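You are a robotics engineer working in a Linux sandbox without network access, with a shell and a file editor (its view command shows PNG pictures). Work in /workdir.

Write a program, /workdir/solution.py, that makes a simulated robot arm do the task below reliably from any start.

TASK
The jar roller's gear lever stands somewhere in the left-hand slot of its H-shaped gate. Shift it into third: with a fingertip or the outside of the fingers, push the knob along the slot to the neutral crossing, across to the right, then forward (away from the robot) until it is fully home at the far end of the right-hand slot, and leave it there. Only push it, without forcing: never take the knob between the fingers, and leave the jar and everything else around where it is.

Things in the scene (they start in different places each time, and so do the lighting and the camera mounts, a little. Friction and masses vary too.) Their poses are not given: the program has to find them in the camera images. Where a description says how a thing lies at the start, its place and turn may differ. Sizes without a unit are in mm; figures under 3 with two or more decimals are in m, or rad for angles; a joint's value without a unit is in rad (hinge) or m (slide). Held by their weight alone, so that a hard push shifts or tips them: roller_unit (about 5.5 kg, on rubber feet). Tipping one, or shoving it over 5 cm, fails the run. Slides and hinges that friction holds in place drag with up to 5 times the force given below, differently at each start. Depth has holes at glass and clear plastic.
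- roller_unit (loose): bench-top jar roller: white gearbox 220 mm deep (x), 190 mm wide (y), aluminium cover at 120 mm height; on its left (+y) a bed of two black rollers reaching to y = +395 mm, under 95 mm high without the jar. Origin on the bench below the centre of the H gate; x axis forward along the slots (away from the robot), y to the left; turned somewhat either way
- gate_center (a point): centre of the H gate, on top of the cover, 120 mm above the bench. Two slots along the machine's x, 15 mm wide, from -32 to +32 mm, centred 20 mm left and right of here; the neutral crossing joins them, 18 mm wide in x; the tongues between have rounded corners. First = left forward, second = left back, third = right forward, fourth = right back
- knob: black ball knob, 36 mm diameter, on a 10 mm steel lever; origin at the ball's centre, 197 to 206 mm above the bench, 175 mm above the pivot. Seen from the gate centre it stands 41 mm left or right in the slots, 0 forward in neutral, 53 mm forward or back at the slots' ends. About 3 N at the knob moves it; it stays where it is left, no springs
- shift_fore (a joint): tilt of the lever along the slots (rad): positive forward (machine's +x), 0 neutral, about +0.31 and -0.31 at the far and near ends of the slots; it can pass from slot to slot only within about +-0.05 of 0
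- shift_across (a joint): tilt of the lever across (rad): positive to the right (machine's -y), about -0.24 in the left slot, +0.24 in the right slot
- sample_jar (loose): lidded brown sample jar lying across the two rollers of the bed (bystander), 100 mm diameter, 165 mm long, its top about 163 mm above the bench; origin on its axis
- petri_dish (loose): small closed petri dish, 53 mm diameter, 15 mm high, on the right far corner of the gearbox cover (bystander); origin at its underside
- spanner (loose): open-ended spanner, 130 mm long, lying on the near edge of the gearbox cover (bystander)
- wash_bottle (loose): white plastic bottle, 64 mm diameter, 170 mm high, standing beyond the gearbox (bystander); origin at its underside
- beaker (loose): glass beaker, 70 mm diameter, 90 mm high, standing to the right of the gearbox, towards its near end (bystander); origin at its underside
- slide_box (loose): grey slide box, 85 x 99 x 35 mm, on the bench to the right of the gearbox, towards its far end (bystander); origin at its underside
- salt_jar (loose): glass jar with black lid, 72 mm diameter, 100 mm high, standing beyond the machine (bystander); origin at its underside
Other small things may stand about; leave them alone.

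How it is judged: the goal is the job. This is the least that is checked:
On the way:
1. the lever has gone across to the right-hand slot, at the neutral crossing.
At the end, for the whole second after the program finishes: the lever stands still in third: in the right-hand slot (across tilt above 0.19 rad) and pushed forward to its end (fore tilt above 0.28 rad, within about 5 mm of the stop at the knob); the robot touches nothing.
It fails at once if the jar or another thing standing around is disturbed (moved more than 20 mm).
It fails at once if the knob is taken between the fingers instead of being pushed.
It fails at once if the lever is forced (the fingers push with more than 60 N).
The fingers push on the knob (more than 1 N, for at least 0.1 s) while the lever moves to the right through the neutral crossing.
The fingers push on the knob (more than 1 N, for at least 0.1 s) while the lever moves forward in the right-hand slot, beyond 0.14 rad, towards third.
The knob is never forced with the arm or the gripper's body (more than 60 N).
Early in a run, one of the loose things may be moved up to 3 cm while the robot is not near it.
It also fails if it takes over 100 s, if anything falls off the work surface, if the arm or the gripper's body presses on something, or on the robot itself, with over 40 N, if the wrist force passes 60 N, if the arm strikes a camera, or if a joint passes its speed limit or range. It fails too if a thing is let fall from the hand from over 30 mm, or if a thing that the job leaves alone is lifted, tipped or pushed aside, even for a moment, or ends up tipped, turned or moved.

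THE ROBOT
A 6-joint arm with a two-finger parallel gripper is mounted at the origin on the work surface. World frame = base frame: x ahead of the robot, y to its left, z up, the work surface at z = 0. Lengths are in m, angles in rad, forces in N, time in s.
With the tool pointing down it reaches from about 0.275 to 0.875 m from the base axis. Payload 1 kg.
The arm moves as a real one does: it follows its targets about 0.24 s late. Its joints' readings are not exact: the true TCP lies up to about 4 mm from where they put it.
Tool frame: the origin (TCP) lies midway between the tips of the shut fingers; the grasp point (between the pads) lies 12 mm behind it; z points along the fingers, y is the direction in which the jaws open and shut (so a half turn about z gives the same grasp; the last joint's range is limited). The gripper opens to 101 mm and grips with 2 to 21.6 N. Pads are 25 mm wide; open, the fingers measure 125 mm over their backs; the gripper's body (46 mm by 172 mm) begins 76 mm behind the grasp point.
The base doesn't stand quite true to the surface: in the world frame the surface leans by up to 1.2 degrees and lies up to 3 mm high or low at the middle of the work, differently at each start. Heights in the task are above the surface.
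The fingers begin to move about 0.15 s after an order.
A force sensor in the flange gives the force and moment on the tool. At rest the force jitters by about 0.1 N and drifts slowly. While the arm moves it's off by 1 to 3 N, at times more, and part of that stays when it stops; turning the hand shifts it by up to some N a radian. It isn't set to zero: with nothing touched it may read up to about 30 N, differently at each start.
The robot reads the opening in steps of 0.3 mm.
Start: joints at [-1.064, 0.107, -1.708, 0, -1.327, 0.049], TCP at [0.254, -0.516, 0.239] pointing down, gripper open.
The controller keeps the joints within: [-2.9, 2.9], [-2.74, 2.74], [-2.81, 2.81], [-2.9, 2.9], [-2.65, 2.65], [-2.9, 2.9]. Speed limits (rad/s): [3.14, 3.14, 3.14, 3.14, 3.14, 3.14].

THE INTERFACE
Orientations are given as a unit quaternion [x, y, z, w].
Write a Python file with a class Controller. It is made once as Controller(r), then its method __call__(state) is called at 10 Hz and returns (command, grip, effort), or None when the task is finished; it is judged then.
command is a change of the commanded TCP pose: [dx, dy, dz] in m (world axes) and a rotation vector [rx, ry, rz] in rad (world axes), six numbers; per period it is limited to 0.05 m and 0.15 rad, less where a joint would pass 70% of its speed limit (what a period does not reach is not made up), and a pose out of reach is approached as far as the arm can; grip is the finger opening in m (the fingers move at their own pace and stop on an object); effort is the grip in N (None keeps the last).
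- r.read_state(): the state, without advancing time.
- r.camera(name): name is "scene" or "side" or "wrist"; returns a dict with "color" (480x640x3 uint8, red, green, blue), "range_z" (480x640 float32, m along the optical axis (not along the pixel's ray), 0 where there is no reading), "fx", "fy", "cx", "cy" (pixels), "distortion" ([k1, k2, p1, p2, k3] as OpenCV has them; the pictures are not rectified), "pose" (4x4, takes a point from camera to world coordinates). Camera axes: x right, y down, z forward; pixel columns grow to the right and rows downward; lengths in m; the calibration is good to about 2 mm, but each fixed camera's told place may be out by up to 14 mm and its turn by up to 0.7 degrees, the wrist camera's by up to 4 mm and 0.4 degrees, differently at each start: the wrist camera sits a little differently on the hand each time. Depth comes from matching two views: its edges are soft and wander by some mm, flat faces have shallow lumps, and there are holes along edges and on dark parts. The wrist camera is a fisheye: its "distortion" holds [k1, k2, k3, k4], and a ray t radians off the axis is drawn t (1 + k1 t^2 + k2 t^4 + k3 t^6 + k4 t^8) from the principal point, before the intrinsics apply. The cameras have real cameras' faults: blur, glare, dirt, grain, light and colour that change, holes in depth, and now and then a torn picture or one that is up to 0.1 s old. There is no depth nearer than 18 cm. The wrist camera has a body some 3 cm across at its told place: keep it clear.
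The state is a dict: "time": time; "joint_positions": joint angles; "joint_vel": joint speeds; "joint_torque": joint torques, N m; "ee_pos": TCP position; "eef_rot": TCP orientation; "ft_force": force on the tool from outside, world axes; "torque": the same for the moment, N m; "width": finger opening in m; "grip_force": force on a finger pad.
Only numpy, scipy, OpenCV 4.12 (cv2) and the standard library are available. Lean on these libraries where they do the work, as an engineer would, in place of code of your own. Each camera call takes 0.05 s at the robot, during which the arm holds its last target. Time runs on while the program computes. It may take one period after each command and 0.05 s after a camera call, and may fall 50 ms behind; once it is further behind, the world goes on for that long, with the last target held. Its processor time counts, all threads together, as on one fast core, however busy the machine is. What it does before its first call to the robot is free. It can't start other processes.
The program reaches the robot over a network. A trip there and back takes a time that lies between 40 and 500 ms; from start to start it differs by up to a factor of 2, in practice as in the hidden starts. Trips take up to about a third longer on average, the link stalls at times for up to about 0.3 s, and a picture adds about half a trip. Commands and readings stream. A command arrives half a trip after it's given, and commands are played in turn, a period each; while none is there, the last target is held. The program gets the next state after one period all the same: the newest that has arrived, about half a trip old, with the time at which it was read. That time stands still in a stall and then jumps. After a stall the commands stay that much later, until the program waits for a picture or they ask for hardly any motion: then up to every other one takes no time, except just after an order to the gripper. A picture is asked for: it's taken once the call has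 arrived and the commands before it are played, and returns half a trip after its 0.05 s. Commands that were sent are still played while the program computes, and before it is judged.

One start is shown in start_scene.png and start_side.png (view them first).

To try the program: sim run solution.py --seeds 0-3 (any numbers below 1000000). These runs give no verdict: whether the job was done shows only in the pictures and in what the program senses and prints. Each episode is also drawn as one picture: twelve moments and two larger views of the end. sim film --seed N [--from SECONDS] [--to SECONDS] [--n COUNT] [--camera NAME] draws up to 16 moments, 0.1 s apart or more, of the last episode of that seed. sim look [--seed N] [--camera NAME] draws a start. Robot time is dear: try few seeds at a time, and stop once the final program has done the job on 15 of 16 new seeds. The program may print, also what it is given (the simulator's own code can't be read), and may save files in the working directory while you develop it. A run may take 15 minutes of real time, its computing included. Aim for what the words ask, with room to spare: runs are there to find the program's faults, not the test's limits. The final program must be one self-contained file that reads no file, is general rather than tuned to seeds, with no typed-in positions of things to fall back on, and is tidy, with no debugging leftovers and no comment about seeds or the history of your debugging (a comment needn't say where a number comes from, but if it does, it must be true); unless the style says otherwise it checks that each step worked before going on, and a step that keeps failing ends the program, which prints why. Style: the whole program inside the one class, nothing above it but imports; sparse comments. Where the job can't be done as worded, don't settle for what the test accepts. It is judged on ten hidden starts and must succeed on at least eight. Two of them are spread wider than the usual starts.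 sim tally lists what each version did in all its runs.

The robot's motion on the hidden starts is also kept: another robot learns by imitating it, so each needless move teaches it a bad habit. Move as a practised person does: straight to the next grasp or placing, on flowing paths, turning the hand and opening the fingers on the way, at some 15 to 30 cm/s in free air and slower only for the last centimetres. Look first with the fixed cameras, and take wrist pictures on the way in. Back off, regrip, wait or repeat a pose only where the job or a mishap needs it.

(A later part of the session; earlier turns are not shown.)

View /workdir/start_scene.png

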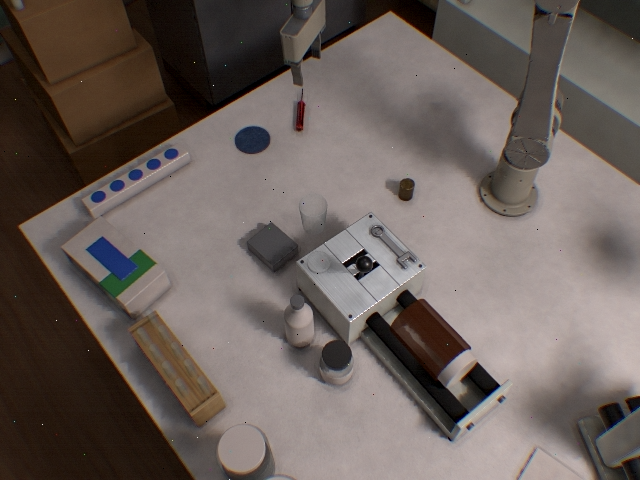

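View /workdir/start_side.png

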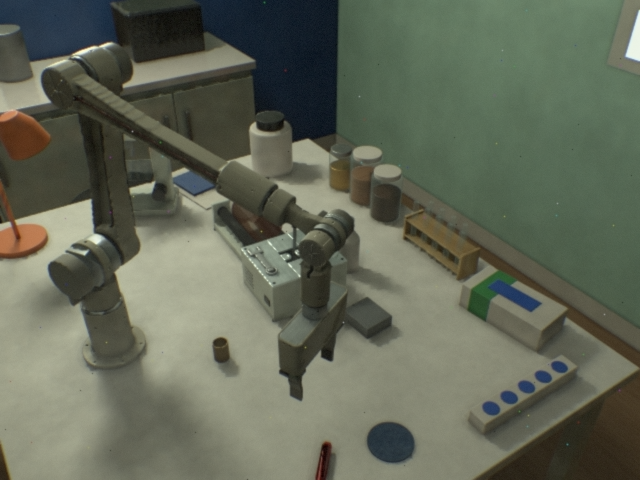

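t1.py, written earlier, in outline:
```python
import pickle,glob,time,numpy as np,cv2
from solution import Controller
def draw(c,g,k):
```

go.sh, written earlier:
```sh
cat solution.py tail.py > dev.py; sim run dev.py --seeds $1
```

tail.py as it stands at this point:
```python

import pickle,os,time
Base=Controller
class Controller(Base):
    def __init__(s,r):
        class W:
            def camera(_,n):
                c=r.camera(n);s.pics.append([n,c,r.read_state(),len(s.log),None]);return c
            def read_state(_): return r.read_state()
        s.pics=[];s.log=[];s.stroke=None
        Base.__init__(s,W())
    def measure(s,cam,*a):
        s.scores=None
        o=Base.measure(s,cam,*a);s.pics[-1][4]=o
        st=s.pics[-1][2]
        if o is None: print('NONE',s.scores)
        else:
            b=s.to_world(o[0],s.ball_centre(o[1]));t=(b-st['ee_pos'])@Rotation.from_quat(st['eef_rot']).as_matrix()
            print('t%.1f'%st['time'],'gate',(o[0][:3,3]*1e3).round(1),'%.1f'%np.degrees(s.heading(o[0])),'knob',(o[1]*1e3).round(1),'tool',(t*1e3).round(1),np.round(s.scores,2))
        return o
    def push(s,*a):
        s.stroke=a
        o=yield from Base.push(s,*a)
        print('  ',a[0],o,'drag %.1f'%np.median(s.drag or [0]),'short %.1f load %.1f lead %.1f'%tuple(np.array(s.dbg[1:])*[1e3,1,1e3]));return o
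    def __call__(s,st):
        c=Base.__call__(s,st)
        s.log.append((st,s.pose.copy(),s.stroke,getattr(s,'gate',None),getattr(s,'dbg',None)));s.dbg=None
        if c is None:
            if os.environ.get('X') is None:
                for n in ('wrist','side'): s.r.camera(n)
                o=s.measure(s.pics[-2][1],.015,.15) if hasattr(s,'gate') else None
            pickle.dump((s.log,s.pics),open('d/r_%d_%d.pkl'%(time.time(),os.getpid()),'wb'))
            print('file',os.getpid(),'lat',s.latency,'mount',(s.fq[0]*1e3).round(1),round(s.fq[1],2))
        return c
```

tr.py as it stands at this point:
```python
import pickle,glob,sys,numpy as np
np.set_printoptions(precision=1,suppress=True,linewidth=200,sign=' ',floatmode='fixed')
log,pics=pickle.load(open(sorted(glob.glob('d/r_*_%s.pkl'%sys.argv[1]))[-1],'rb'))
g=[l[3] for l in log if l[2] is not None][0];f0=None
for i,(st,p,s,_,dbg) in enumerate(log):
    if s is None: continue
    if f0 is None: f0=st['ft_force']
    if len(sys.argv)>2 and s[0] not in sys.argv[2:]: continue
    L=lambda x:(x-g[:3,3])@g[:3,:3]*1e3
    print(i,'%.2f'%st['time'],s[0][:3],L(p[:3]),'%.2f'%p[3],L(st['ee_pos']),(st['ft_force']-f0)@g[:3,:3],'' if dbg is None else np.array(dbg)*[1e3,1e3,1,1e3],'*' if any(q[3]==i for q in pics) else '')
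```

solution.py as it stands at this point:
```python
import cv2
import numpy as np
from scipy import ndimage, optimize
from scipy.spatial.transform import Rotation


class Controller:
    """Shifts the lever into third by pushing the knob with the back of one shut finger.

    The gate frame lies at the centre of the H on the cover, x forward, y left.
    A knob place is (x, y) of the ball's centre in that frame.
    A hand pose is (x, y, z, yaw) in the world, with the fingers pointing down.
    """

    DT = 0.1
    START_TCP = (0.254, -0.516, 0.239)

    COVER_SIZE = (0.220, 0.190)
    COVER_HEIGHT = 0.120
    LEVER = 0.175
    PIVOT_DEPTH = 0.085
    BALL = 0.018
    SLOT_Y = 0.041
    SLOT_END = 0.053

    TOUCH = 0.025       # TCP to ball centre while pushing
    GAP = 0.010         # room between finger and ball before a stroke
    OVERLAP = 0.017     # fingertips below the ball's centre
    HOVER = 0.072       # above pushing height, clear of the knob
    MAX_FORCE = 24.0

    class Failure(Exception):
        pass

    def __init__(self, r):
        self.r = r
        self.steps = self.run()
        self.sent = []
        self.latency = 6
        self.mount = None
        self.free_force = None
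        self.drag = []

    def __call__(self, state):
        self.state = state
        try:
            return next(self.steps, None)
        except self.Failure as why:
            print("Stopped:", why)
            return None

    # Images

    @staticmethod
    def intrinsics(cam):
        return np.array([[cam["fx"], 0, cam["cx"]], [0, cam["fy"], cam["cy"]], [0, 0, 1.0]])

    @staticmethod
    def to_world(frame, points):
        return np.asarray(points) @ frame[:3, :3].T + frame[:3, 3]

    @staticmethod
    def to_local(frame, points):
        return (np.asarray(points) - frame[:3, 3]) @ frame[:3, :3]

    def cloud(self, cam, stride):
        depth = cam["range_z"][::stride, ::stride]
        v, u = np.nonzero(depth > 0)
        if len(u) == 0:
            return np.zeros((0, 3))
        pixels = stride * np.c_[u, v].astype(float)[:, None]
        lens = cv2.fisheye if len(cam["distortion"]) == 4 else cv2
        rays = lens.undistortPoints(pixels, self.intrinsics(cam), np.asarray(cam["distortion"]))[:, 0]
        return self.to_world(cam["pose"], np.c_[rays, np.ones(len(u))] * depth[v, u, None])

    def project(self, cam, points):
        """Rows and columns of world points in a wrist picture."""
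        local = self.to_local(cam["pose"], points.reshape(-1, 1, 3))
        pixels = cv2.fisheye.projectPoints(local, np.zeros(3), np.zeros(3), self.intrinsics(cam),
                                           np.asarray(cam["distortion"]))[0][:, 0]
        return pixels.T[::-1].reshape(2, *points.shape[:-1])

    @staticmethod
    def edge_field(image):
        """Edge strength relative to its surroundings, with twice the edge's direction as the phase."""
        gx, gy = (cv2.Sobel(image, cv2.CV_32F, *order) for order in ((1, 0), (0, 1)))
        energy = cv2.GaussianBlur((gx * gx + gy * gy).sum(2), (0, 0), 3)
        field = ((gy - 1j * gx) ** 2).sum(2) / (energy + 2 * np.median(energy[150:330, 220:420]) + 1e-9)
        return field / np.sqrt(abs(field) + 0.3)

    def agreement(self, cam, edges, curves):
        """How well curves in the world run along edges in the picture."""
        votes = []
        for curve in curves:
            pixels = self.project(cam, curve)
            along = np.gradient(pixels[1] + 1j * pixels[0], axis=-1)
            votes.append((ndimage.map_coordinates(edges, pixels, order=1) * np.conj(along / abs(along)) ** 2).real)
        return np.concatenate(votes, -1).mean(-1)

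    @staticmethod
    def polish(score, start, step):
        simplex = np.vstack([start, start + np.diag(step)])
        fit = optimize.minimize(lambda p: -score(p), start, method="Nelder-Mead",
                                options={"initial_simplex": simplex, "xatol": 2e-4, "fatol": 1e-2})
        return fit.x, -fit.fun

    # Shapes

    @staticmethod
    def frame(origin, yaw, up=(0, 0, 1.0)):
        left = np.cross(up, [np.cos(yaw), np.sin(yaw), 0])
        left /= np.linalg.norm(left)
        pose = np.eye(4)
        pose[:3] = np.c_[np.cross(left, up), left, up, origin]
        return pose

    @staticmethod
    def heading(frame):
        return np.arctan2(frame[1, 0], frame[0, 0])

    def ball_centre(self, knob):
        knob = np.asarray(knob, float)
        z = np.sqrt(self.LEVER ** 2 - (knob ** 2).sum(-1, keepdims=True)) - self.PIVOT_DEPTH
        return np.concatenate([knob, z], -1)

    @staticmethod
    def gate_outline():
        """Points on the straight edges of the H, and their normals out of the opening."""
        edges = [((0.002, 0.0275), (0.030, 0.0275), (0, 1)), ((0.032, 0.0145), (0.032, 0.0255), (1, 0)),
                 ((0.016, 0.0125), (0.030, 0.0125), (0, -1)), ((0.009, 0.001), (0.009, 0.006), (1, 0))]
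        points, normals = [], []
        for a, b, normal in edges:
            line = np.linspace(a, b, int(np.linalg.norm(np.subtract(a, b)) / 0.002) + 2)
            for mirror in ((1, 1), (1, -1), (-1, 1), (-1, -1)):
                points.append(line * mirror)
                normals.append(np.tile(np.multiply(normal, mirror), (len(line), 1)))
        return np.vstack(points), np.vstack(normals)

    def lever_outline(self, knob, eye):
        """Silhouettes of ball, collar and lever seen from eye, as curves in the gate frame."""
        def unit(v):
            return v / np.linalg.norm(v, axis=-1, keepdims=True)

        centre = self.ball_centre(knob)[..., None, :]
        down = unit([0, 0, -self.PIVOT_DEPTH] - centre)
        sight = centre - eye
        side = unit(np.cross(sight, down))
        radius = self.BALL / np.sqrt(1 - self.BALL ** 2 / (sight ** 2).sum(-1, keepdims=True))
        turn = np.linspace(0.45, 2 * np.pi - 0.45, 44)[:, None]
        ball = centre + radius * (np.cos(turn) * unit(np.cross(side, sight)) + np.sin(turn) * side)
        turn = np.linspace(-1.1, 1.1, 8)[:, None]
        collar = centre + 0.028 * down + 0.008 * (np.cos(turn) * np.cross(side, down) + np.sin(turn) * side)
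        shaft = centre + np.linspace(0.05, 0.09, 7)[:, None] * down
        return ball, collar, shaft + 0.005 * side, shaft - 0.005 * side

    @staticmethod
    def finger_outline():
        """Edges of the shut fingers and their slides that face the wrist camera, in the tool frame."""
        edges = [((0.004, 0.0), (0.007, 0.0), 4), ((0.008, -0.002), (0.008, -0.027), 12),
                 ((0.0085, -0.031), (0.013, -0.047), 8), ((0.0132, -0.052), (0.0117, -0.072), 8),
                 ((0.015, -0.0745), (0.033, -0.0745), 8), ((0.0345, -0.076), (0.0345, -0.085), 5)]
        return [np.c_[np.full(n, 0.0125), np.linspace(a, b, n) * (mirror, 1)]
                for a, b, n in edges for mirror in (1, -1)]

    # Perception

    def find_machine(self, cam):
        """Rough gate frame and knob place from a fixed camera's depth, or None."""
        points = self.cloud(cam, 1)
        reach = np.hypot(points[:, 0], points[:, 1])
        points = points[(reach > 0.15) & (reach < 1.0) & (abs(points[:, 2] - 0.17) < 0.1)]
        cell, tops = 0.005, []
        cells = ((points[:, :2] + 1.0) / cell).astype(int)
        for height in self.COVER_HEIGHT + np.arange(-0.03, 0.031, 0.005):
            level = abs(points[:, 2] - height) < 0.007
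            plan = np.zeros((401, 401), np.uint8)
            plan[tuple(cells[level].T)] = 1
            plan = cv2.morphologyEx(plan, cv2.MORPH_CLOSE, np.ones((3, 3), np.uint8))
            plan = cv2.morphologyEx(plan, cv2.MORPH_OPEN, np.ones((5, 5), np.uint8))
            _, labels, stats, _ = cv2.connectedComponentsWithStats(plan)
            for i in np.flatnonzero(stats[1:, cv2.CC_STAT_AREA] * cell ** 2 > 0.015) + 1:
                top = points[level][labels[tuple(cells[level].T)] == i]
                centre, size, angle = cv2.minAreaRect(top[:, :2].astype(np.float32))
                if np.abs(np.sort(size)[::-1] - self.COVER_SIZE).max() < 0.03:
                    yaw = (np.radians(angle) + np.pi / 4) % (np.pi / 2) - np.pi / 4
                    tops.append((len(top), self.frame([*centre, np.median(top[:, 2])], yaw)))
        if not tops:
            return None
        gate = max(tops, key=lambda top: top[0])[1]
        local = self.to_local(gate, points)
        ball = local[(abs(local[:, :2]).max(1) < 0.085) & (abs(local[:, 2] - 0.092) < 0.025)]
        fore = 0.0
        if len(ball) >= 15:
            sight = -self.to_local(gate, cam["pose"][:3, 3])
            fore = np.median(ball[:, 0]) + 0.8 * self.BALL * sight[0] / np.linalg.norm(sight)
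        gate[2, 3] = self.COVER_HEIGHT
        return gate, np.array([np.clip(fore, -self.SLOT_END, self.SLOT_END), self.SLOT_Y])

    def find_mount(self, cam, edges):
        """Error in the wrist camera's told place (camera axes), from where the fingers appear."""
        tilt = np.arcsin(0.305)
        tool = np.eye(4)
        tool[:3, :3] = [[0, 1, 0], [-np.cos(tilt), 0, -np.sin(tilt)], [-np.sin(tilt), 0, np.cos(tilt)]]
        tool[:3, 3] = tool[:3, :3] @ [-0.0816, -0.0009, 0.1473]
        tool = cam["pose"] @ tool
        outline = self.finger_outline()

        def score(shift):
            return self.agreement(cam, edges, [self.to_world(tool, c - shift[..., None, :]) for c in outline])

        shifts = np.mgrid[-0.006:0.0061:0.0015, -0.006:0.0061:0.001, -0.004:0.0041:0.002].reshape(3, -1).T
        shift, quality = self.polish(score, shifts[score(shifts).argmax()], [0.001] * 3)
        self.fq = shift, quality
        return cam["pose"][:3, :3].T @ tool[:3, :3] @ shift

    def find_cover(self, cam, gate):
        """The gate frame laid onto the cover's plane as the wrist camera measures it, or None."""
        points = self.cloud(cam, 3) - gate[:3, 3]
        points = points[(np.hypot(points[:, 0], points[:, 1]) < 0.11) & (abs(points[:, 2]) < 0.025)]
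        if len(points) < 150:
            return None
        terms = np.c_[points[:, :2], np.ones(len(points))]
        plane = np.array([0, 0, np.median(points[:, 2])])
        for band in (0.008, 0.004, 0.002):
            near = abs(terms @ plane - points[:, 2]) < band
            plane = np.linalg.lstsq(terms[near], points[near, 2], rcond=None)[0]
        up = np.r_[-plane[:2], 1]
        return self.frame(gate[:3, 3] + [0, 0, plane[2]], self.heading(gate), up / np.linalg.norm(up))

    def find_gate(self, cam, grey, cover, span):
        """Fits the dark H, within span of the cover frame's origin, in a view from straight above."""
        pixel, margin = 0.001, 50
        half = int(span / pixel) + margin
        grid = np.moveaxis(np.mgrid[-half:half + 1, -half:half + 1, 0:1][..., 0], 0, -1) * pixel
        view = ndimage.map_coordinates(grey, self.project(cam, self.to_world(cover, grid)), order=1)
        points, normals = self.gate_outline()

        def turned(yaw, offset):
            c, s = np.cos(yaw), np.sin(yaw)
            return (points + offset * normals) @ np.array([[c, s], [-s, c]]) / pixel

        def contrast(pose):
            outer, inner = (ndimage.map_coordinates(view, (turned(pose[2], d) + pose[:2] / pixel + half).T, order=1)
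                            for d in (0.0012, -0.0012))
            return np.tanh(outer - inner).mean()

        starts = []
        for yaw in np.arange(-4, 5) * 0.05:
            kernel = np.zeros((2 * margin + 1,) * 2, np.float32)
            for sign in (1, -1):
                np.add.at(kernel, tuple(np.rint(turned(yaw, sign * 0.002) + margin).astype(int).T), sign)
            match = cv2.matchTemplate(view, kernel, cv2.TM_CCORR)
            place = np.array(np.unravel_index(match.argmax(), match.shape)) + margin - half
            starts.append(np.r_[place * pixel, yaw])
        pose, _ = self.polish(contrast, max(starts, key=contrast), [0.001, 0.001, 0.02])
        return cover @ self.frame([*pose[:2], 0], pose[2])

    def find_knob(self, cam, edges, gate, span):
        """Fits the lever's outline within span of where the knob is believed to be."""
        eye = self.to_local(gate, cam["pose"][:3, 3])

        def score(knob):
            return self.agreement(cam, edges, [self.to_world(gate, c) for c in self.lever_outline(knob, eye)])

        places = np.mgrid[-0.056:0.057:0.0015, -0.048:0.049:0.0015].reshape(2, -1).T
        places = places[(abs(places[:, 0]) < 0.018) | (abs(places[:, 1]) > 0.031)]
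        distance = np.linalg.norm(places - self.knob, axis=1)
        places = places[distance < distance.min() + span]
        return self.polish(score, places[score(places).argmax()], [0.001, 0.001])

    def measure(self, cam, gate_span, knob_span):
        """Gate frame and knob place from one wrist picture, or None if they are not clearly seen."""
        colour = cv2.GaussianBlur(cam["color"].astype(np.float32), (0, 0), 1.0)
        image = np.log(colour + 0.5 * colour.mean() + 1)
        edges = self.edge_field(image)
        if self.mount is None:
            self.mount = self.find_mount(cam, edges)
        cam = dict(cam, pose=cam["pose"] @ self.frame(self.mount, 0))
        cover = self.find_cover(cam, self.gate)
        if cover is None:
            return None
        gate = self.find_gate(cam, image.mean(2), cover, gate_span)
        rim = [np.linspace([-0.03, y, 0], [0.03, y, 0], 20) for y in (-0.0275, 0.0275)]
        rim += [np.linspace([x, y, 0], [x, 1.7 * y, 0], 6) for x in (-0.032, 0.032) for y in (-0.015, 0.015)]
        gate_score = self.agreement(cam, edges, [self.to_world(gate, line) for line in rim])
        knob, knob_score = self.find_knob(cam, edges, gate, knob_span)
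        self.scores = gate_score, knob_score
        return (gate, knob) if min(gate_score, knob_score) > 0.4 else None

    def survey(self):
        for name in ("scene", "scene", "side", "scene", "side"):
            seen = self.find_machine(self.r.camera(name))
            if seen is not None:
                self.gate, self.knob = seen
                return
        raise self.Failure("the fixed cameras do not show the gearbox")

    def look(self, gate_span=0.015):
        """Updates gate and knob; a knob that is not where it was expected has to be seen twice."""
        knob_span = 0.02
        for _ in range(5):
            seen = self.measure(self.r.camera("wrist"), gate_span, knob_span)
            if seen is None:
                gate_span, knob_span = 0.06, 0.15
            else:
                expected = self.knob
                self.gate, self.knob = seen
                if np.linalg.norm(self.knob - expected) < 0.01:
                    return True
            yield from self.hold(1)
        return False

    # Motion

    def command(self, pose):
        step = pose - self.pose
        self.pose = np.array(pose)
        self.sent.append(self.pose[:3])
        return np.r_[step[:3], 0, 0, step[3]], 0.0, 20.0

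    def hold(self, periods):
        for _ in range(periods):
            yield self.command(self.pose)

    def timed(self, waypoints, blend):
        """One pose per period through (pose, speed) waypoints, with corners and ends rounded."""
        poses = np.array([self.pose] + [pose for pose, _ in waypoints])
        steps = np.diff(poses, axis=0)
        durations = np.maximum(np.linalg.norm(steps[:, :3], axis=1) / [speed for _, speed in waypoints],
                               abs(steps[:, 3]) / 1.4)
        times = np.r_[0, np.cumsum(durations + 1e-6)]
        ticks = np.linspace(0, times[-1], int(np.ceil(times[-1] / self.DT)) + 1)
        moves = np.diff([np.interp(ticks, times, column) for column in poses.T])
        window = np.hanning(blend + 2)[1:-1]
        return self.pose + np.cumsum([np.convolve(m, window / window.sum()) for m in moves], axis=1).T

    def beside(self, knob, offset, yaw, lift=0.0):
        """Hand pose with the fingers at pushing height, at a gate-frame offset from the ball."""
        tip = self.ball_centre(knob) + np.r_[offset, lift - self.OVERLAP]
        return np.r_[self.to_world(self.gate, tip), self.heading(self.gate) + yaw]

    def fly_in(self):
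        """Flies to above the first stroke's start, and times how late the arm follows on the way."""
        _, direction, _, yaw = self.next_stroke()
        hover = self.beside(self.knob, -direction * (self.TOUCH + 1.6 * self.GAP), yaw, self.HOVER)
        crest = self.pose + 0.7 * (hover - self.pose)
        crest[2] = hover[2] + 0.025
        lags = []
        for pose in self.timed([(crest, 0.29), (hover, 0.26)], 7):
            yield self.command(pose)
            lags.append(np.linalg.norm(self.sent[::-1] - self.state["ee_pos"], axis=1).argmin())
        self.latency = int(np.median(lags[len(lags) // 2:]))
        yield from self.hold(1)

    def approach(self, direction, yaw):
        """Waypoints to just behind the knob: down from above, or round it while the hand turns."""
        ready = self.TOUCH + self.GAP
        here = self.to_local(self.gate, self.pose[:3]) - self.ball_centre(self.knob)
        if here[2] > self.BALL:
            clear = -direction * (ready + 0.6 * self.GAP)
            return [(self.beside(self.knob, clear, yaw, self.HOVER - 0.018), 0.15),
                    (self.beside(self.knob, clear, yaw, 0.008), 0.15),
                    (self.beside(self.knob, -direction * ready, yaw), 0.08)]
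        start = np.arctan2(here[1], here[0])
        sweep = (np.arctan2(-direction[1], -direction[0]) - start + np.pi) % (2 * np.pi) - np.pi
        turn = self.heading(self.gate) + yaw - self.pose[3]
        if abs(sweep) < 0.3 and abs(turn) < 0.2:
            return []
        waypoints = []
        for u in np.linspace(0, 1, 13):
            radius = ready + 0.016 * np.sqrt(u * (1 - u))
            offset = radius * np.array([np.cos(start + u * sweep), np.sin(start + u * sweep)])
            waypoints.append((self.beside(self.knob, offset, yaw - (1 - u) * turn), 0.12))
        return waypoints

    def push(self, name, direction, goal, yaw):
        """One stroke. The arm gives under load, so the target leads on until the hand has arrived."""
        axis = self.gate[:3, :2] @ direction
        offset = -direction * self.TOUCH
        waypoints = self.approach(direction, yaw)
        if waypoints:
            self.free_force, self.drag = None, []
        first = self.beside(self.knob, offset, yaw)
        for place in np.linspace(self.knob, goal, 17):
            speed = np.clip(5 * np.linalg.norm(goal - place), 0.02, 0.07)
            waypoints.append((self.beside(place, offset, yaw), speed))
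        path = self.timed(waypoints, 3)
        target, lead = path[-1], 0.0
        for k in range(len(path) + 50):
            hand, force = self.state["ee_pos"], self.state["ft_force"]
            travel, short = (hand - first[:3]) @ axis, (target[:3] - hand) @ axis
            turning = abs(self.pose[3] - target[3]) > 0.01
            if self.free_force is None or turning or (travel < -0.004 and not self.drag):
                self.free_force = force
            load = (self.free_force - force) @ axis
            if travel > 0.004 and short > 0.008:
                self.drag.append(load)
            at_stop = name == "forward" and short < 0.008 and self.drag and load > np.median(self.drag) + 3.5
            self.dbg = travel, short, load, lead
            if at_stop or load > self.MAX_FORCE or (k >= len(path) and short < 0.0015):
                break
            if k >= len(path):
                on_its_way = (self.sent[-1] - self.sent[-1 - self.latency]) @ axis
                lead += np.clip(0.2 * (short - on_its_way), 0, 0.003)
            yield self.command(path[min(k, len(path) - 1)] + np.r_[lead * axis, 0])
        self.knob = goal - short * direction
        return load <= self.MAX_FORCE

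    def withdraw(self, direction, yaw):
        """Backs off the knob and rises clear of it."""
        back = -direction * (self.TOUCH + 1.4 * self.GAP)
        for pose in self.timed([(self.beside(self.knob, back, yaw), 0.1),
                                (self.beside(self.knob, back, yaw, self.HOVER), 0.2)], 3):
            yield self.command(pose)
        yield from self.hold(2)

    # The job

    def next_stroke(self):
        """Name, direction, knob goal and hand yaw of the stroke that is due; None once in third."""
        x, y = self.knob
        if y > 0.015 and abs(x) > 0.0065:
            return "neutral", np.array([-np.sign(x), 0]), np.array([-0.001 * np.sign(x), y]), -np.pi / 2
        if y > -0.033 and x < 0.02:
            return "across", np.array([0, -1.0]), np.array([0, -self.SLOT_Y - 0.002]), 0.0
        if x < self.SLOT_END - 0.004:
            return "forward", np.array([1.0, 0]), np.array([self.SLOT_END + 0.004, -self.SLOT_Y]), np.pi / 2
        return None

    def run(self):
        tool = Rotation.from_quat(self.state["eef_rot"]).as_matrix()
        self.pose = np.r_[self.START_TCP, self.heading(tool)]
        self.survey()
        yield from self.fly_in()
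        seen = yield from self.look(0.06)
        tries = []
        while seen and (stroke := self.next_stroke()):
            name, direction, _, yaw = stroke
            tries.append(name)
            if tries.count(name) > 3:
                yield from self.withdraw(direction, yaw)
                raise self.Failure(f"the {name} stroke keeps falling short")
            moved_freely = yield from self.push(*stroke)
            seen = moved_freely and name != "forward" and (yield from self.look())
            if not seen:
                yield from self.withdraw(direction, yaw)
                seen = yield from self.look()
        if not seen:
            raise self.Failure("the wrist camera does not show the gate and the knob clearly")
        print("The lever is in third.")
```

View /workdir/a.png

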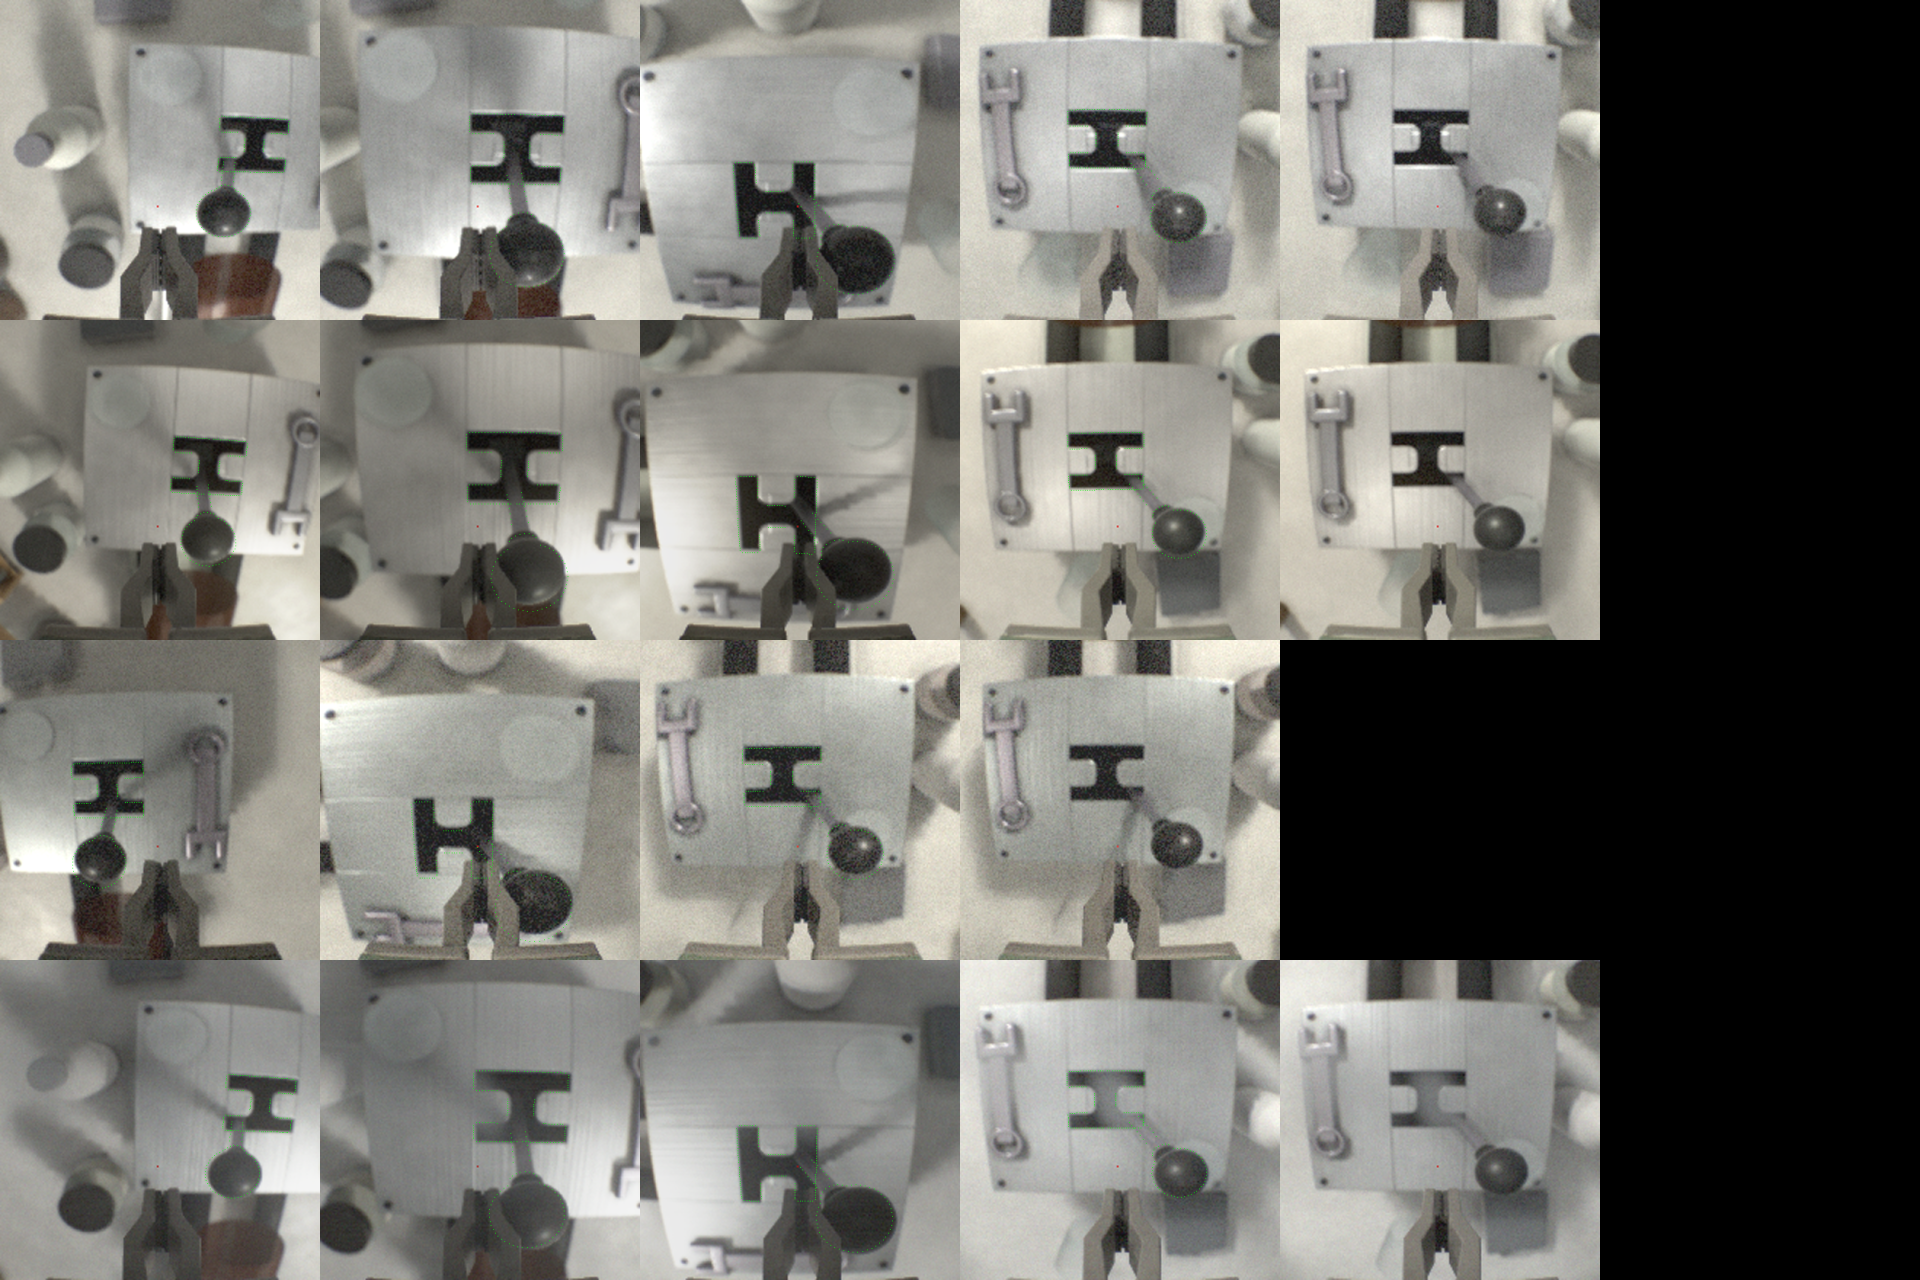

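```bash
cd /workdir; cat > t4.py <<'E'
import pickle,glob,sys,time,numpy as np,cv2
from t1 import C
from scipy.spatial.transform import Rotation as R
for f in sorted(glob.glob('d/r_*.pkl'))[int(sys.argv[1]):]:
    log,pics=pickle.load(open(f,'rb'));out=[]
    for p in pics:
        if p[0]!='wrist' or p[4] is None: continue
        cam=p[1];C.gate,C.knob=p[4];C.mount=np.zeros(3);o=C.measure(cam,.015,.15);g,k=o
        colour = cv2.GaussianBlur(cam["color"].astype(np.float32), (0, 0), 1.0)
        edges=C.edge_field(np.log(colour + 0.5 * colour.mean() + 1));eye=C.to_local(g,cam['pose'][:3,3])
        pl=np.mgrid[-0.056:0.057:0.002, -0.048:0.049:0.002].reshape(2, -1).T
        pl=pl[(abs(pl[:, 0]) < 0.018) | (abs(pl[:, 1]) > 0.031)]
        s=C.agreement(cam,edges,[C.to_world(g,c) for c in C.lever_outline(pl,eye)]);d=np.linalg.norm(pl-k,axis=1)
        out.append('%.2f/%.2f'%(s[d<.004].max(),s[d>.007].max()))
    st=p[2] if p[0]=='wrist' else pics[-2][2];cam=pics[-2][1];st=pics[-1][2]
    print(out,(cam['pose'][:3,3]-st['ee_pos'])@R.from_quat(st['eef_rot']).as_matrix()*1e3, (R.from_quat(st['eef_rot']).as_matrix().T@cam['pose'][:3,2])*1e3)
E
python t4.py 0
```

```text
['0.88/0.24', '0.60/0.34', '0.63/0.32', '0.62/0.33', '0.84/0.34', '0.88/0.40'] [  81.3    0.8 -146.4] [-305.2   -1.1  952.3]
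['1.00/0.28', '0.77/0.28', '0.63/0.37', '0.83/0.36', '0.57/0.34', '0.71/0.31'] [  81.6    0.8 -146.6] [-305.    -0.6  952.4]
['0.84/0.28', '0.85/0.40', '0.83/0.35', '0.75/0.37'] [  81.7    0.8 -146.1] [-304.8   -0.9  952.4]
['0.81/0.32', '0.66/0.40', '0.82/0.31'] [  81.6    0.8 -146.9] [-304.8   -0.5  952.4]
['0.88/0.32', '0.75/0.27', '0.78/0.48', '0.82/0.31'] [  81.6    0.8 -146.7] [-305.1   -0.6  952.3]
['0.90/0.26', '0.79/0.27', '0.87/0.36', '0.83/0.29'] [  81.8    0.8 -146.9] [-304.9   -0.4  952.4]
```

```bash
cd /workdir; python - <<'E'
s=open('solution.py').read()
def rep(a,b):
    global s
    assert s.count(a)==1,a
    s=s.replace(a,b)
def between(a,b,new):
    global s
    i=s.index(a);j=s.index(b,i) if b else len(s)
    s=s[:i]+new+s[j:]
rep('''-0.516, 0.239)
''','''-0.516, 0.239)
    CAMERA_PLACE = (0.0816, 0.0009, -0.1473)    # wrist camera in the tool frame, as told
    CAMERA_TILT = 0.310
''')
between("    SLOT_END = 0.053","    class Failure",'''    SLOT_END = 0.053
    HOME = 0.0485       # a knob further forward than this is in gear

    TOUCH = 0.023       # TCP to ball centre while pushing
    GAP = 0.012         # extra distance before a stroke
    OVERLAP = 0.019     # fingertips below the ball's centre
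    HOVER = 0.074       # above pushing height, clear of the knob
    MAX_FORCE = 26.0

''')
rep("        self.free_force = None\n","        self.free_force = np.zeros(3)\n")
rep('''                if np.abs(np.sort(size)[::-1] - self.COVER_SIZE).max() < 0.03:
                    yaw = (np.radians(angle) + np.pi / 4) % (np.pi / 2) - np.pi / 4
''','''                if np.abs(np.sort(size)[::-1] - self.COVER_SIZE).max() < 0.02:
                    yaw = np.radians((angle + 90 * (size[1] > size[0]) + 90) % 180 - 90)
''')
between("    def find_mount","        outline = self.finger",'''    def find_mount(self, cam, edges):
        """Error in the wrist camera's told place (camera axes) from where the fingers appear, or None."""
        camera = np.eye(4)
        camera[:3, :3] = Rotation.from_euler("ZX", [np.pi / 2, -self.CAMERA_TILT]).as_matrix()
        camera[:3, 3] = self.CAMERA_PLACE
        tool = cam["pose"] @ np.linalg.inv(camera)
''')
between("        self.fq = shift","    def find_cover",'''        self.fq = shift, quality
        return shift @ camera[:3, :3] if quality > 0.55 else None

''')
between("    def find_knob","        eye =",'''    def find_knob(self, cam, edges, gate):
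        """Fits the lever's outline over the whole gate, favouring where the knob is believed to be."""
''')
between("        places = np.mgrid[-0.056","        colour =",'''        places = np.mgrid[-0.054:0.055:0.002, -0.048:0.049:0.002].reshape(2, -1).T
        places = places[(abs(places[:, 0]) < 0.015) | (abs(places[:, 1]) > 0.031)]
        likely = np.linalg.norm(places - self.knob, axis=1) < 0.012
        return self.polish(score, places[(score(places) + 0.12 * likely).argmax()], [0.001, 0.001])

    def measure(self, cam, span):
        """Gate frame and knob place from one wrist picture, or None if they are not clearly seen."""
''')
rep('''        cam = dict(cam, pose=cam["pose"] @ self.frame(self.mount, 0))
''','''        if self.mount is not None:
            cam = dict(cam, pose=cam["pose"] @ self.frame(self.mount, 0))
''')
rep("cover, gate_span)","cover, span)")
rep("edges, gate, knob_span)","edges, gate)")
between("    def look(self","    # Motion",'''    def look(self, span=0.02):
        """Updates gate and knob; a knob that is not where it was expected has to be seen twice."""
        for _ in range(5):
            seen = self.measure(self.r.camera("wrist"), span)
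            if seen is not None:
                expected = self.knob
                self.gate, self.knob = seen
                if np.linalg.norm(self.knob - expected) < 0.01:
                    return True
            yield from self.hold(1)
        return False

''')
between("    def fly_in","        crest = self.pose",'''    def above_knob(self):
        return self.to_local(self.gate, self.pose[:3])[2] > self.ball_centre(self.knob)[2] + self.BALL

    def fly_in(self, direction, yaw):
        """Flies to above the first stroke's start, and times how late the arm follows on the way."""
        hover = self.beside(self.knob, -direction * (self.TOUCH + 1.5 * self.GAP), yaw, self.HOVER)
''')
rep('''        here = self.to_local(self.gate, self.pose[:3]) - self.ball_centre(self.knob)
        if here[2] > self.BALL:
            clear = -direction * (ready + 0.6 * self.GAP)
''','''        if self.above_knob():
            clear = -direction * (ready + 0.5 * self.GAP)
''')
rep('''        start = np.arctan2(here''','''        here = self.to_local(self.gate, self.pose[:3])[:2] - self.knob
        start = np.arctan2(here''')
between("    def push(self",None,'''    def push(self, name, direction, goal, yaw):
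        """One stroke; False if the lever jams. The arm gives under load, so the target leads the path."""
        axis = self.gate[:3, :2] @ direction
        offset = -direction * self.TOUCH
        waypoints = self.approach(direction, yaw)
        engaged = not waypoints
        for place in np.linspace(self.knob, goal, 17):
            speed = np.clip(5 * np.linalg.norm(goal - place), 0.02, 0.07)
            waypoints.append((self.beside(place, offset, yaw), speed))
        path = self.timed(waypoints, 3)
        first, last = self.beside(self.knob, offset, yaw)[:3], path[-1, :3]
        lead = rise = load = 0.0
        for k in range(len(path) + 50):
            hand, force = self.state["ee_pos"], self.state["ft_force"]
            travel, short = (hand - first) @ axis, (last - hand) @ axis
            self.dbg = travel, short, load, lead, rise
            if travel < -0.005:
                self.free_force = (self.free_force + force) / 2 if engaged else force
                engaged = True
            elif engaged:
                load = (self.free_force - force) @ axis
                if travel > 0.003 and short > 0.008:
                    self.drag.append(load)
                drag = np.median(self.drag[-6:] or [self.MAX_FORCE])
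                at_stop = name == "forward" and short < 0.008 and load > drag + 3.5
                if at_stop or load > self.MAX_FORCE or (k >= len(path) and short < 0.002):
                    break
                give = self.sent[-1 - self.latency] - hand
                if travel > 0.003:
                    rise = np.clip(rise - 0.15 * (give[2] + rise), 0, 0.012)
                if k >= len(path):
                    lead += np.clip(0.25 * (give @ axis - lead), 0, 0.003)
                    lead = min(lead, 0.03)
            yield self.command(path[min(k, len(path) - 1)] + np.r_[lead * axis, 0] - [0, 0, rise, 0])
        self.knob = goal - min(short, np.linalg.norm(goal - self.knob)) * direction
        return load <= self.MAX_FORCE

    def withdraw(self, direction, yaw):
        """Backs off the knob and rises clear of it."""
        if self.above_knob():
            return
        back = -direction * (self.TOUCH + 1.3 * self.GAP)
        for pose in self.timed([(self.beside(self.knob, back, yaw), 0.1),
                                (self.beside(self.knob, back, yaw, self.HOVER), 0.2)], 3):
            yield self.command(pose)
        yield from self.hold(2)

    # The job

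    def next_stroke(self, neutral_band=0.0065):
        """Name, direction, knob goal and hand yaw of the stroke that is due; None once in third."""
        x, y = self.knob
        if y > 0.015 and abs(x) > neutral_band:
            return "neutral", np.array([-np.sign(x), 0]), np.array([0, y]), -np.pi / 2
        if y > -0.033 and x < 0.02:
            return "across", np.array([0, -1.0]), np.array([0, -self.SLOT_Y]), 0.0
        if x < self.HOME:
            return "forward", np.array([1.0, 0]), np.array([self.SLOT_END + 0.001, -self.SLOT_Y]), np.pi / 2
        return None

    def run(self):
        tool = Rotation.from_quat(self.state["eef_rot"]).as_matrix()
        self.pose = np.r_[self.START_TCP, self.heading(tool)]
        self.survey()
        name, direction, _, yaw = self.next_stroke(0.005)
        yield from self.fly_in(direction, yaw)
        seen = yield from self.look(0.06)
        stroke = self.next_stroke(0.002) if name == "neutral" else self.next_stroke()
        done = []
        while seen and stroke:
            name, direction, _, yaw = stroke
            if done.count(name) == 3:
                yield from self.withdraw(*done_with)
                raise self.Failure(f"the {name} stroke has failed three times")
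            done.append(name)
            done_with = direction, yaw
            moved_freely = yield from self.push(*stroke)
            seen = moved_freely and name != "forward" and (yield from self.look())
            if not seen:
                yield from self.withdraw(direction, yaw)
                seen = yield from self.look()
            stroke = self.next_stroke()
        if not seen:
            raise self.Failure("the wrist camera does not show the gate and the knob clearly")
        print("The lever is in third.")
''')
rep('''            name, direction, _, yaw = stroke
            if done.count(name) == 3:
                yield from self.withdraw(*done_with)
                raise self.Failure(f"the {name} stroke has failed three times")
            done.append(name)
            done_with = direction, yaw
''','''            if tried.count(stroke[0]) == 3:
                yield from self.withdraw(direction, yaw)
                raise self.Failure(f"the {stroke[0]} stroke has failed three times")
            name, direction, _, yaw = stroke
            tried.append(name)
''')
rep("        done = []","        tried = []")
open('solution.py','w').write(s)
s=open('tail.py').read()
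s=s.replace("s.measure(s.pics[-2][1],.015,.15)","s.measure(s.pics[-2][1],.02)").replace("np.median(s.drag or [0])","np.median(s.drag[-6:] or [0])").replace("lead %.1f'","lead %.1f rise %.1f'").replace("[1e3,1,1e3]","[1e3,1,1e3,1e3]").replace("import pickle,os,time","import pickle,os,time\nnp.set_printoptions(suppress=True)")
open('tail.py','w').write(s)
s=open('tr.py').read()
s=s.replace("[1e3,1e3,1,1e3]","[1e3,1e3,1,1e3,1e3]");open('tr.py','w').write(s)
E
cat > t5.py <<'E'
import pickle,glob,numpy as np,time
from t1 import C
for f in sorted(glob.glob('d/r_*.pkl')):
    log,pics=pickle.load(open(f,'rb'))
    g,k=C.find_machine(pics[0][1]);C.gate,C.knob=g,k;C.mount=None
    t=time.time();o=C.measure(pics[1][1],.06);t=time.time()-t
    sd=C.find_machine(pics[-1][1])
    print((o[0]-g)[:3,3]*1e3,np.degrees([C.heading(g),C.heading(o[0])]),k*1e3,o[1]*1e3,C.fq[0]*1e3,C.mount*1e3,'%.2f'%t,sd and (sd[0]-o[0])[:3,3]*1e3)
for f in sorted(glob.glob('d/p*.pkl')):
    d=pickle.load(open(f,'rb'));print([ (lambda o:o and (o[0][:3,3]*1e3,o[1]*1e3))(C.find_machine(d[n])) for n in ('scene','side')])
E
python t5.py
```

```text
[-6.4 -4.3  1.5] [-4.1 -5.7] [26.5 41. ] [26.  40.4] [1.3 2.7 0.7] [ 2.7 -1.4  0.3] 0.17 [ -3.2 -12.3  -1.5]
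[  2.3 -16.1   3.4] [-9.  -8.6] [34.1 41. ] [34.4 38.6] [ 2.7 -0.3 -0.2] [-0.3 -2.5 -1. ] 0.14 [ 7.2 14.7 -3.4]
[-5.4  2.1  1. ] [-4.5 -4.5] [39.5 41. ] [42.9 38.2] [-0.5  0.   1.9] [ 0.  -0.1  1.9] 0.15 [-4.8 -5.7 -1. ]
[-2.7  9.8  3.7] [-6.5 -5.9] [-7.6 41. ] [-6. 41.] [-2.6 -0.6 -2.1] [-0.6  3.1 -1.2] 0.15 None
[ 7.4 -0.2  5.7] [-30.  -32.4] [ 9. 41.] [ 7.7 40.4] [-0.4  0.1 -3.5] [ 0.1  1.4 -3.2] 0.13 [-15.1  -5.4  -5.7]
[-11.4  -0.    4.1] [-0.  -1.3] [38.3 41. ] [37.9 40.4] [-0.6 -1.1  3.7] [-1.1 -0.6  3.7] 0.13 [-2.1 -0.4 -4.1]
[(array([ 578.5, -145.3,  120. ]), array([23.5, 41. ])), None]
[(array([552.1,  38.2, 120. ]), array([26.5, 41. ])), None]
[(array([570.9, -51.8, 120. ]), array([39.5, 41. ])), None]
[(array([562.8,  -0.7, 120. ]), array([34.1, 41. ])), None]
```

```bash
cd /workdir; python - <<'E'
s=open('solution.py').read()
s=s.replace('''        for name in ("scene", "scene", "side", "scene", "side"):
            seen = self.find_machine(self.r.camera(name))''','''        for _ in range(5):
            seen = self.find_machine(self.r.camera("scene"))''').replace("the fixed cameras do not show","the scene camera does not show").replace("COVER_SIZE).max() < 0.02:","COVER_SIZE).max() < 0.025:")
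open('solution.py','w').write(s)
E
sh go.sh 10-15
```

```text
seed 10: ran (17.63 s, 0.37 s of it while the program computed)
  peaks (forces smoothed over 0.04 s; joint_speed as a share of its limit): {'wrist_N': 13.04, 'joint_speed': 0.47}
  printed:
    t3.5 gate [ 552.8 -148.4  124.1] -8.7 knob [ 8.7 39.4] tool [14.1 42.9 49.8] [0.95 0.86]
       neutral True drag 0.0 short 1.4 load 4.4 lead 3.5 rise 0.6
    t6.3 gate [ 552.  -148.9  124.1] -8.6 knob [-2.8 40.8] tool [ -0.6  23.  -19.9] [1.06 0.94]
       across True drag 2.9 short 1.3 load 2.5 lead 0.6 rise 0.4
    t10.4 gate [ 550.6 -149.2  124.2] -8.0 knob [ -3.2 -42.8] tool [ -4.6  25.3 -18.5] [0.91 0.85]
       forward True drag 3.4 short 3.7 load 5.9 lead 2.7 rise 0.5
    t15.2 gate [ 550.4 -149.6  124.3] -8.5 knob [ 51.5 -42.8] tool [-2.1 38.8 53.4] [1.03 0.83]
    The lever is in third.
    t16.1 gate [ 550.3 -149.9  124.3] -8.5 knob [ 51.2 -42.3] tool [-1.8 38.2 55.5] [1.02 0.87]
    file 9880 lat 5 mount [ 2.3  2.6 -1.8] 1.1
seed 11: ran (19.2 s, 0.46 s of it while the program computed)
  peaks (forces smoothed over 0.04 s; joint_speed as a share of its limit): {'wrist_N': 12.83, 'joint_speed': 0.46}
  printed:
    t4.0 gate [448.   41.2 118.6] -18.5 knob [38.9 40.8] tool [-13.1  36.1  56.6] [1.15 0.86]
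       neutral True drag 4.0 short 2.0 load 3.6 lead 1.4 rise 1.2
    t7.0 gate [448.1  40.9 118.2] -18.5 knob [-2.6 43. ] tool [ -1.8  24.  -20. ] [1.24 0.92]
       across True drag 6.8 short 1.7 load 5.9 lead 4.3 rise 1.5
    t11.7 gate [447.8  39.4 118. ] -18.1 knob [ -3.8 -42.2] tool [ -1.8  25.2 -18.4] [0.88 0.86]
       forward True drag 2.7 short 4.5 load 4.7 lead 0.4 rise 0.0
    t16.6 gate [449.2  40.  117.9] -18.9 knob [ 52.2 -42.6] tool [-1.9 41.9 53.2] [1.03 0.74]
    The lever is in third.
    t17.6 gate [449.3  40.  118. ] -18.2 knob [ 51.5 -43.1] tool [-2.1 41.8 55. ] [1.02 0.75]
    file 9883 lat 6 mount [ 3.4 -0.7 -1.7] 1.1
seed 12: ran (19.32 s, 0.53 s of it while the program computed)
  peaks (forces smoothed over 0.04 s; joint_speed as a share of its limit): {'wrist_N': 10.03, 'joint_speed': 0.45}
  printed:
    t4.0 gate [635.9 -50.8 124.7] -15.3 knob [-29.7  39.4] tool [ -2.7 -36.7  49.6] [1.06 0.87]
       neutral True drag 3.1 short 1.1 load 2.9 lead 0.8 rise 0.0
    t7.1 gate [635.8 -51.2 124.6] -14.8 knob [ 2.6 41.3] tool [ -1.3 -24.1 -19.5] [1.07 0.85]
       across True drag 5.4 short 1.4 load 5.0 lead 5.2 rise 4.5
    t11.8 gate [634.6 -51.8 124.6] -15.4 knob [  3.1 -44.3] tool [ -2.2  25.6 -17.6] [0.9  0.83]
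       forward True drag 2.6 short 3.8 load 6.0 lead 0.9 rise 0.0
    t16.6 gate [634.6 -53.  124.7] -14.9 knob [ 51.3 -43.5] tool [-3.  41.6 52.5] [1.1  0.85]
    The lever is in third.
    t17.8 gate [634.9 -52.7 124.6] -14.9 knob [ 51.2 -44.1] tool [-3.4 41.3 54.9] [1.06 0.9 ]
    file 9884 lat 6 mount [-1.8  0.7  2.9] 0.99
seed 13: ran (18.79 s, 0.56 s of it while the program computed)
  peaks (forces smoothed over 0.04 s; joint_speed as a share of its limit): {'wrist_N': 15.18, 'joint_speed': 0.48}
  printed:
    t3.7 gate [ 572.2 -101.6  123.4] 4.3 knob [ 4.8 41. ] tool [ 0.6 36.7 51.2] [1.08 0.83]
       neutral True drag 0.0 short 1.4 load 5.7 lead 3.8 rise 0.0
    t6.8 gate [ 572.4 -101.6  123. ] 3.6 knob [-0.1 42. ] tool [ -0.7  22.2 -17.8] [1.11 0.71]
       across True drag 3.1 short 1.8 load 1.8 lead 1.1 rise 0.2
    t11.1 gate [ 572.2 -102.6  122.8] 4.3 knob [ -0.2 -43.2] tool [ -0.2  25.5 -19.4] [0.86 0.78]
       forward True drag 5.0 short 3.9 load 8.1 lead 4.1 rise 1.3
    t16.1 gate [ 572.8 -101.6  123.1] 3.9 knob [ 49.8 -43. ] tool [-2.  38.4 53.1] [0.99 0.87]
    The lever is in third.
    t17.3 gate [ 572.8 -101.9  123.2] 3.9 knob [ 49.7 -42.7] tool [-1.9 38.1 55. ] [1.01 0.87]
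    file 9886 lat 5 mount [-0.2 -1.7  2.3] 1.14
seed 14: ran (20.7 s, 0.46 s of it while the program computed)
  peaks (forces smoothed over 0.04 s; joint_speed as a share of its limit): {'wrist_N': 14.71, 'joint_speed': 0.47}
  printed:
    t4.1 gate [537.9 -12.4 120.8] 31.3 knob [25.1 39.4] tool [ 9.9 46.5 54.3] [1.15 0.85]
       neutral True drag 6.7 short 2.0 load 6.5 lead 8.2 rise 5.3
    t8.1 gate [538.  -12.8 121. ] 31.0 knob [ 1.9 41.8] tool [ -1.6  22.8 -15.3] [1.17 0.71]
       across True drag 5.4 short 1.5 load 5.0 lead 3.3 rise 2.1
    t12.8 gate [536.8 -13.2 121.2] 31.0 knob [  2.3 -43. ] tool [  1.2  24.5 -19. ] [0.91 0.69]
       forward True drag 4.9 short 4.5 load 7.9 lead 4.5 rise 1.4
    t18.1 gate [537.  -13.9 121.2] 31.0 knob [ 49.4 -43. ] tool [-3.2 38.5 52.1] [1.09 0.8 ]
    The lever is in third.
    t19.1 gate [537.2 -14.1 121.1] 31.1 knob [ 49.1 -42.8] tool [-3.2 38.3 54.9] [1.09 0.86]
    file 11201 lat 6 mount [ 1.7 -0.9  0.8] 1.12
seed 15: ran (18.0 s, 0.4 s of it while the program computed)
  peaks (forces smoothed over 0.04 s; joint_speed as a share of its limit): {'wrist_N': 13.57, 'joint_speed': 0.47}
  printed:
    t3.4 gate [491.8 -85.4 121.5] -33.4 knob [-24.8  40.8] tool [  1.8 -50.   52.8] [1.09 0.89]
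       neutral True drag 6.7 short 2.0 load 6.9 lead 2.2 rise 1.3
    t6.0 gate [491.6 -86.  121.1] -33.4 knob [-1.3 42.2] tool [  1.3 -22.2 -17.7] [1.15 0.77]
       across True drag 5.0 short 1.9 load 5.2 lead 9.6 rise 5.4
    t10.6 gate [489.8 -86.8 121.4] -33.1 knob [ -0.7 -44.5] tool [ -5.   25.3 -17.8] [0.91 0.79]
       forward True drag 5.5 short 3.9 load 8.9 lead 4.8 rise 0.0
    t15.7 gate [489.8 -88.2 121.3] -33.0 knob [ 49.  -44.5] tool [-3.5 37.4 51.7] [1.06 0.76]
    The lever is in third.
    t16.5 gate [489.8 -87.9 121.3] -33.0 knob [ 49.1 -45.1] tool [-3.3 37.5 55.2] [1.09 0.79]
    file 11216 lat 5 mount [-0.9  3.9  2.3] 0.96
seed 10 drawn, picture: /workdir/pics/film_18_10.png
seed 11 drawn, picture: /workdir/pics/film_18_11.png
seed 12 drawn, picture: /workdir/pics/film_18_12.png
seed 13 drawn, picture: /workdir/pics/film_18_13.png
seed 14 drawn, picture: /workdir/pics/film_18_14.png
seed 15 drawn, picture: /workdir/pics/film_18_15.png
6 run
```

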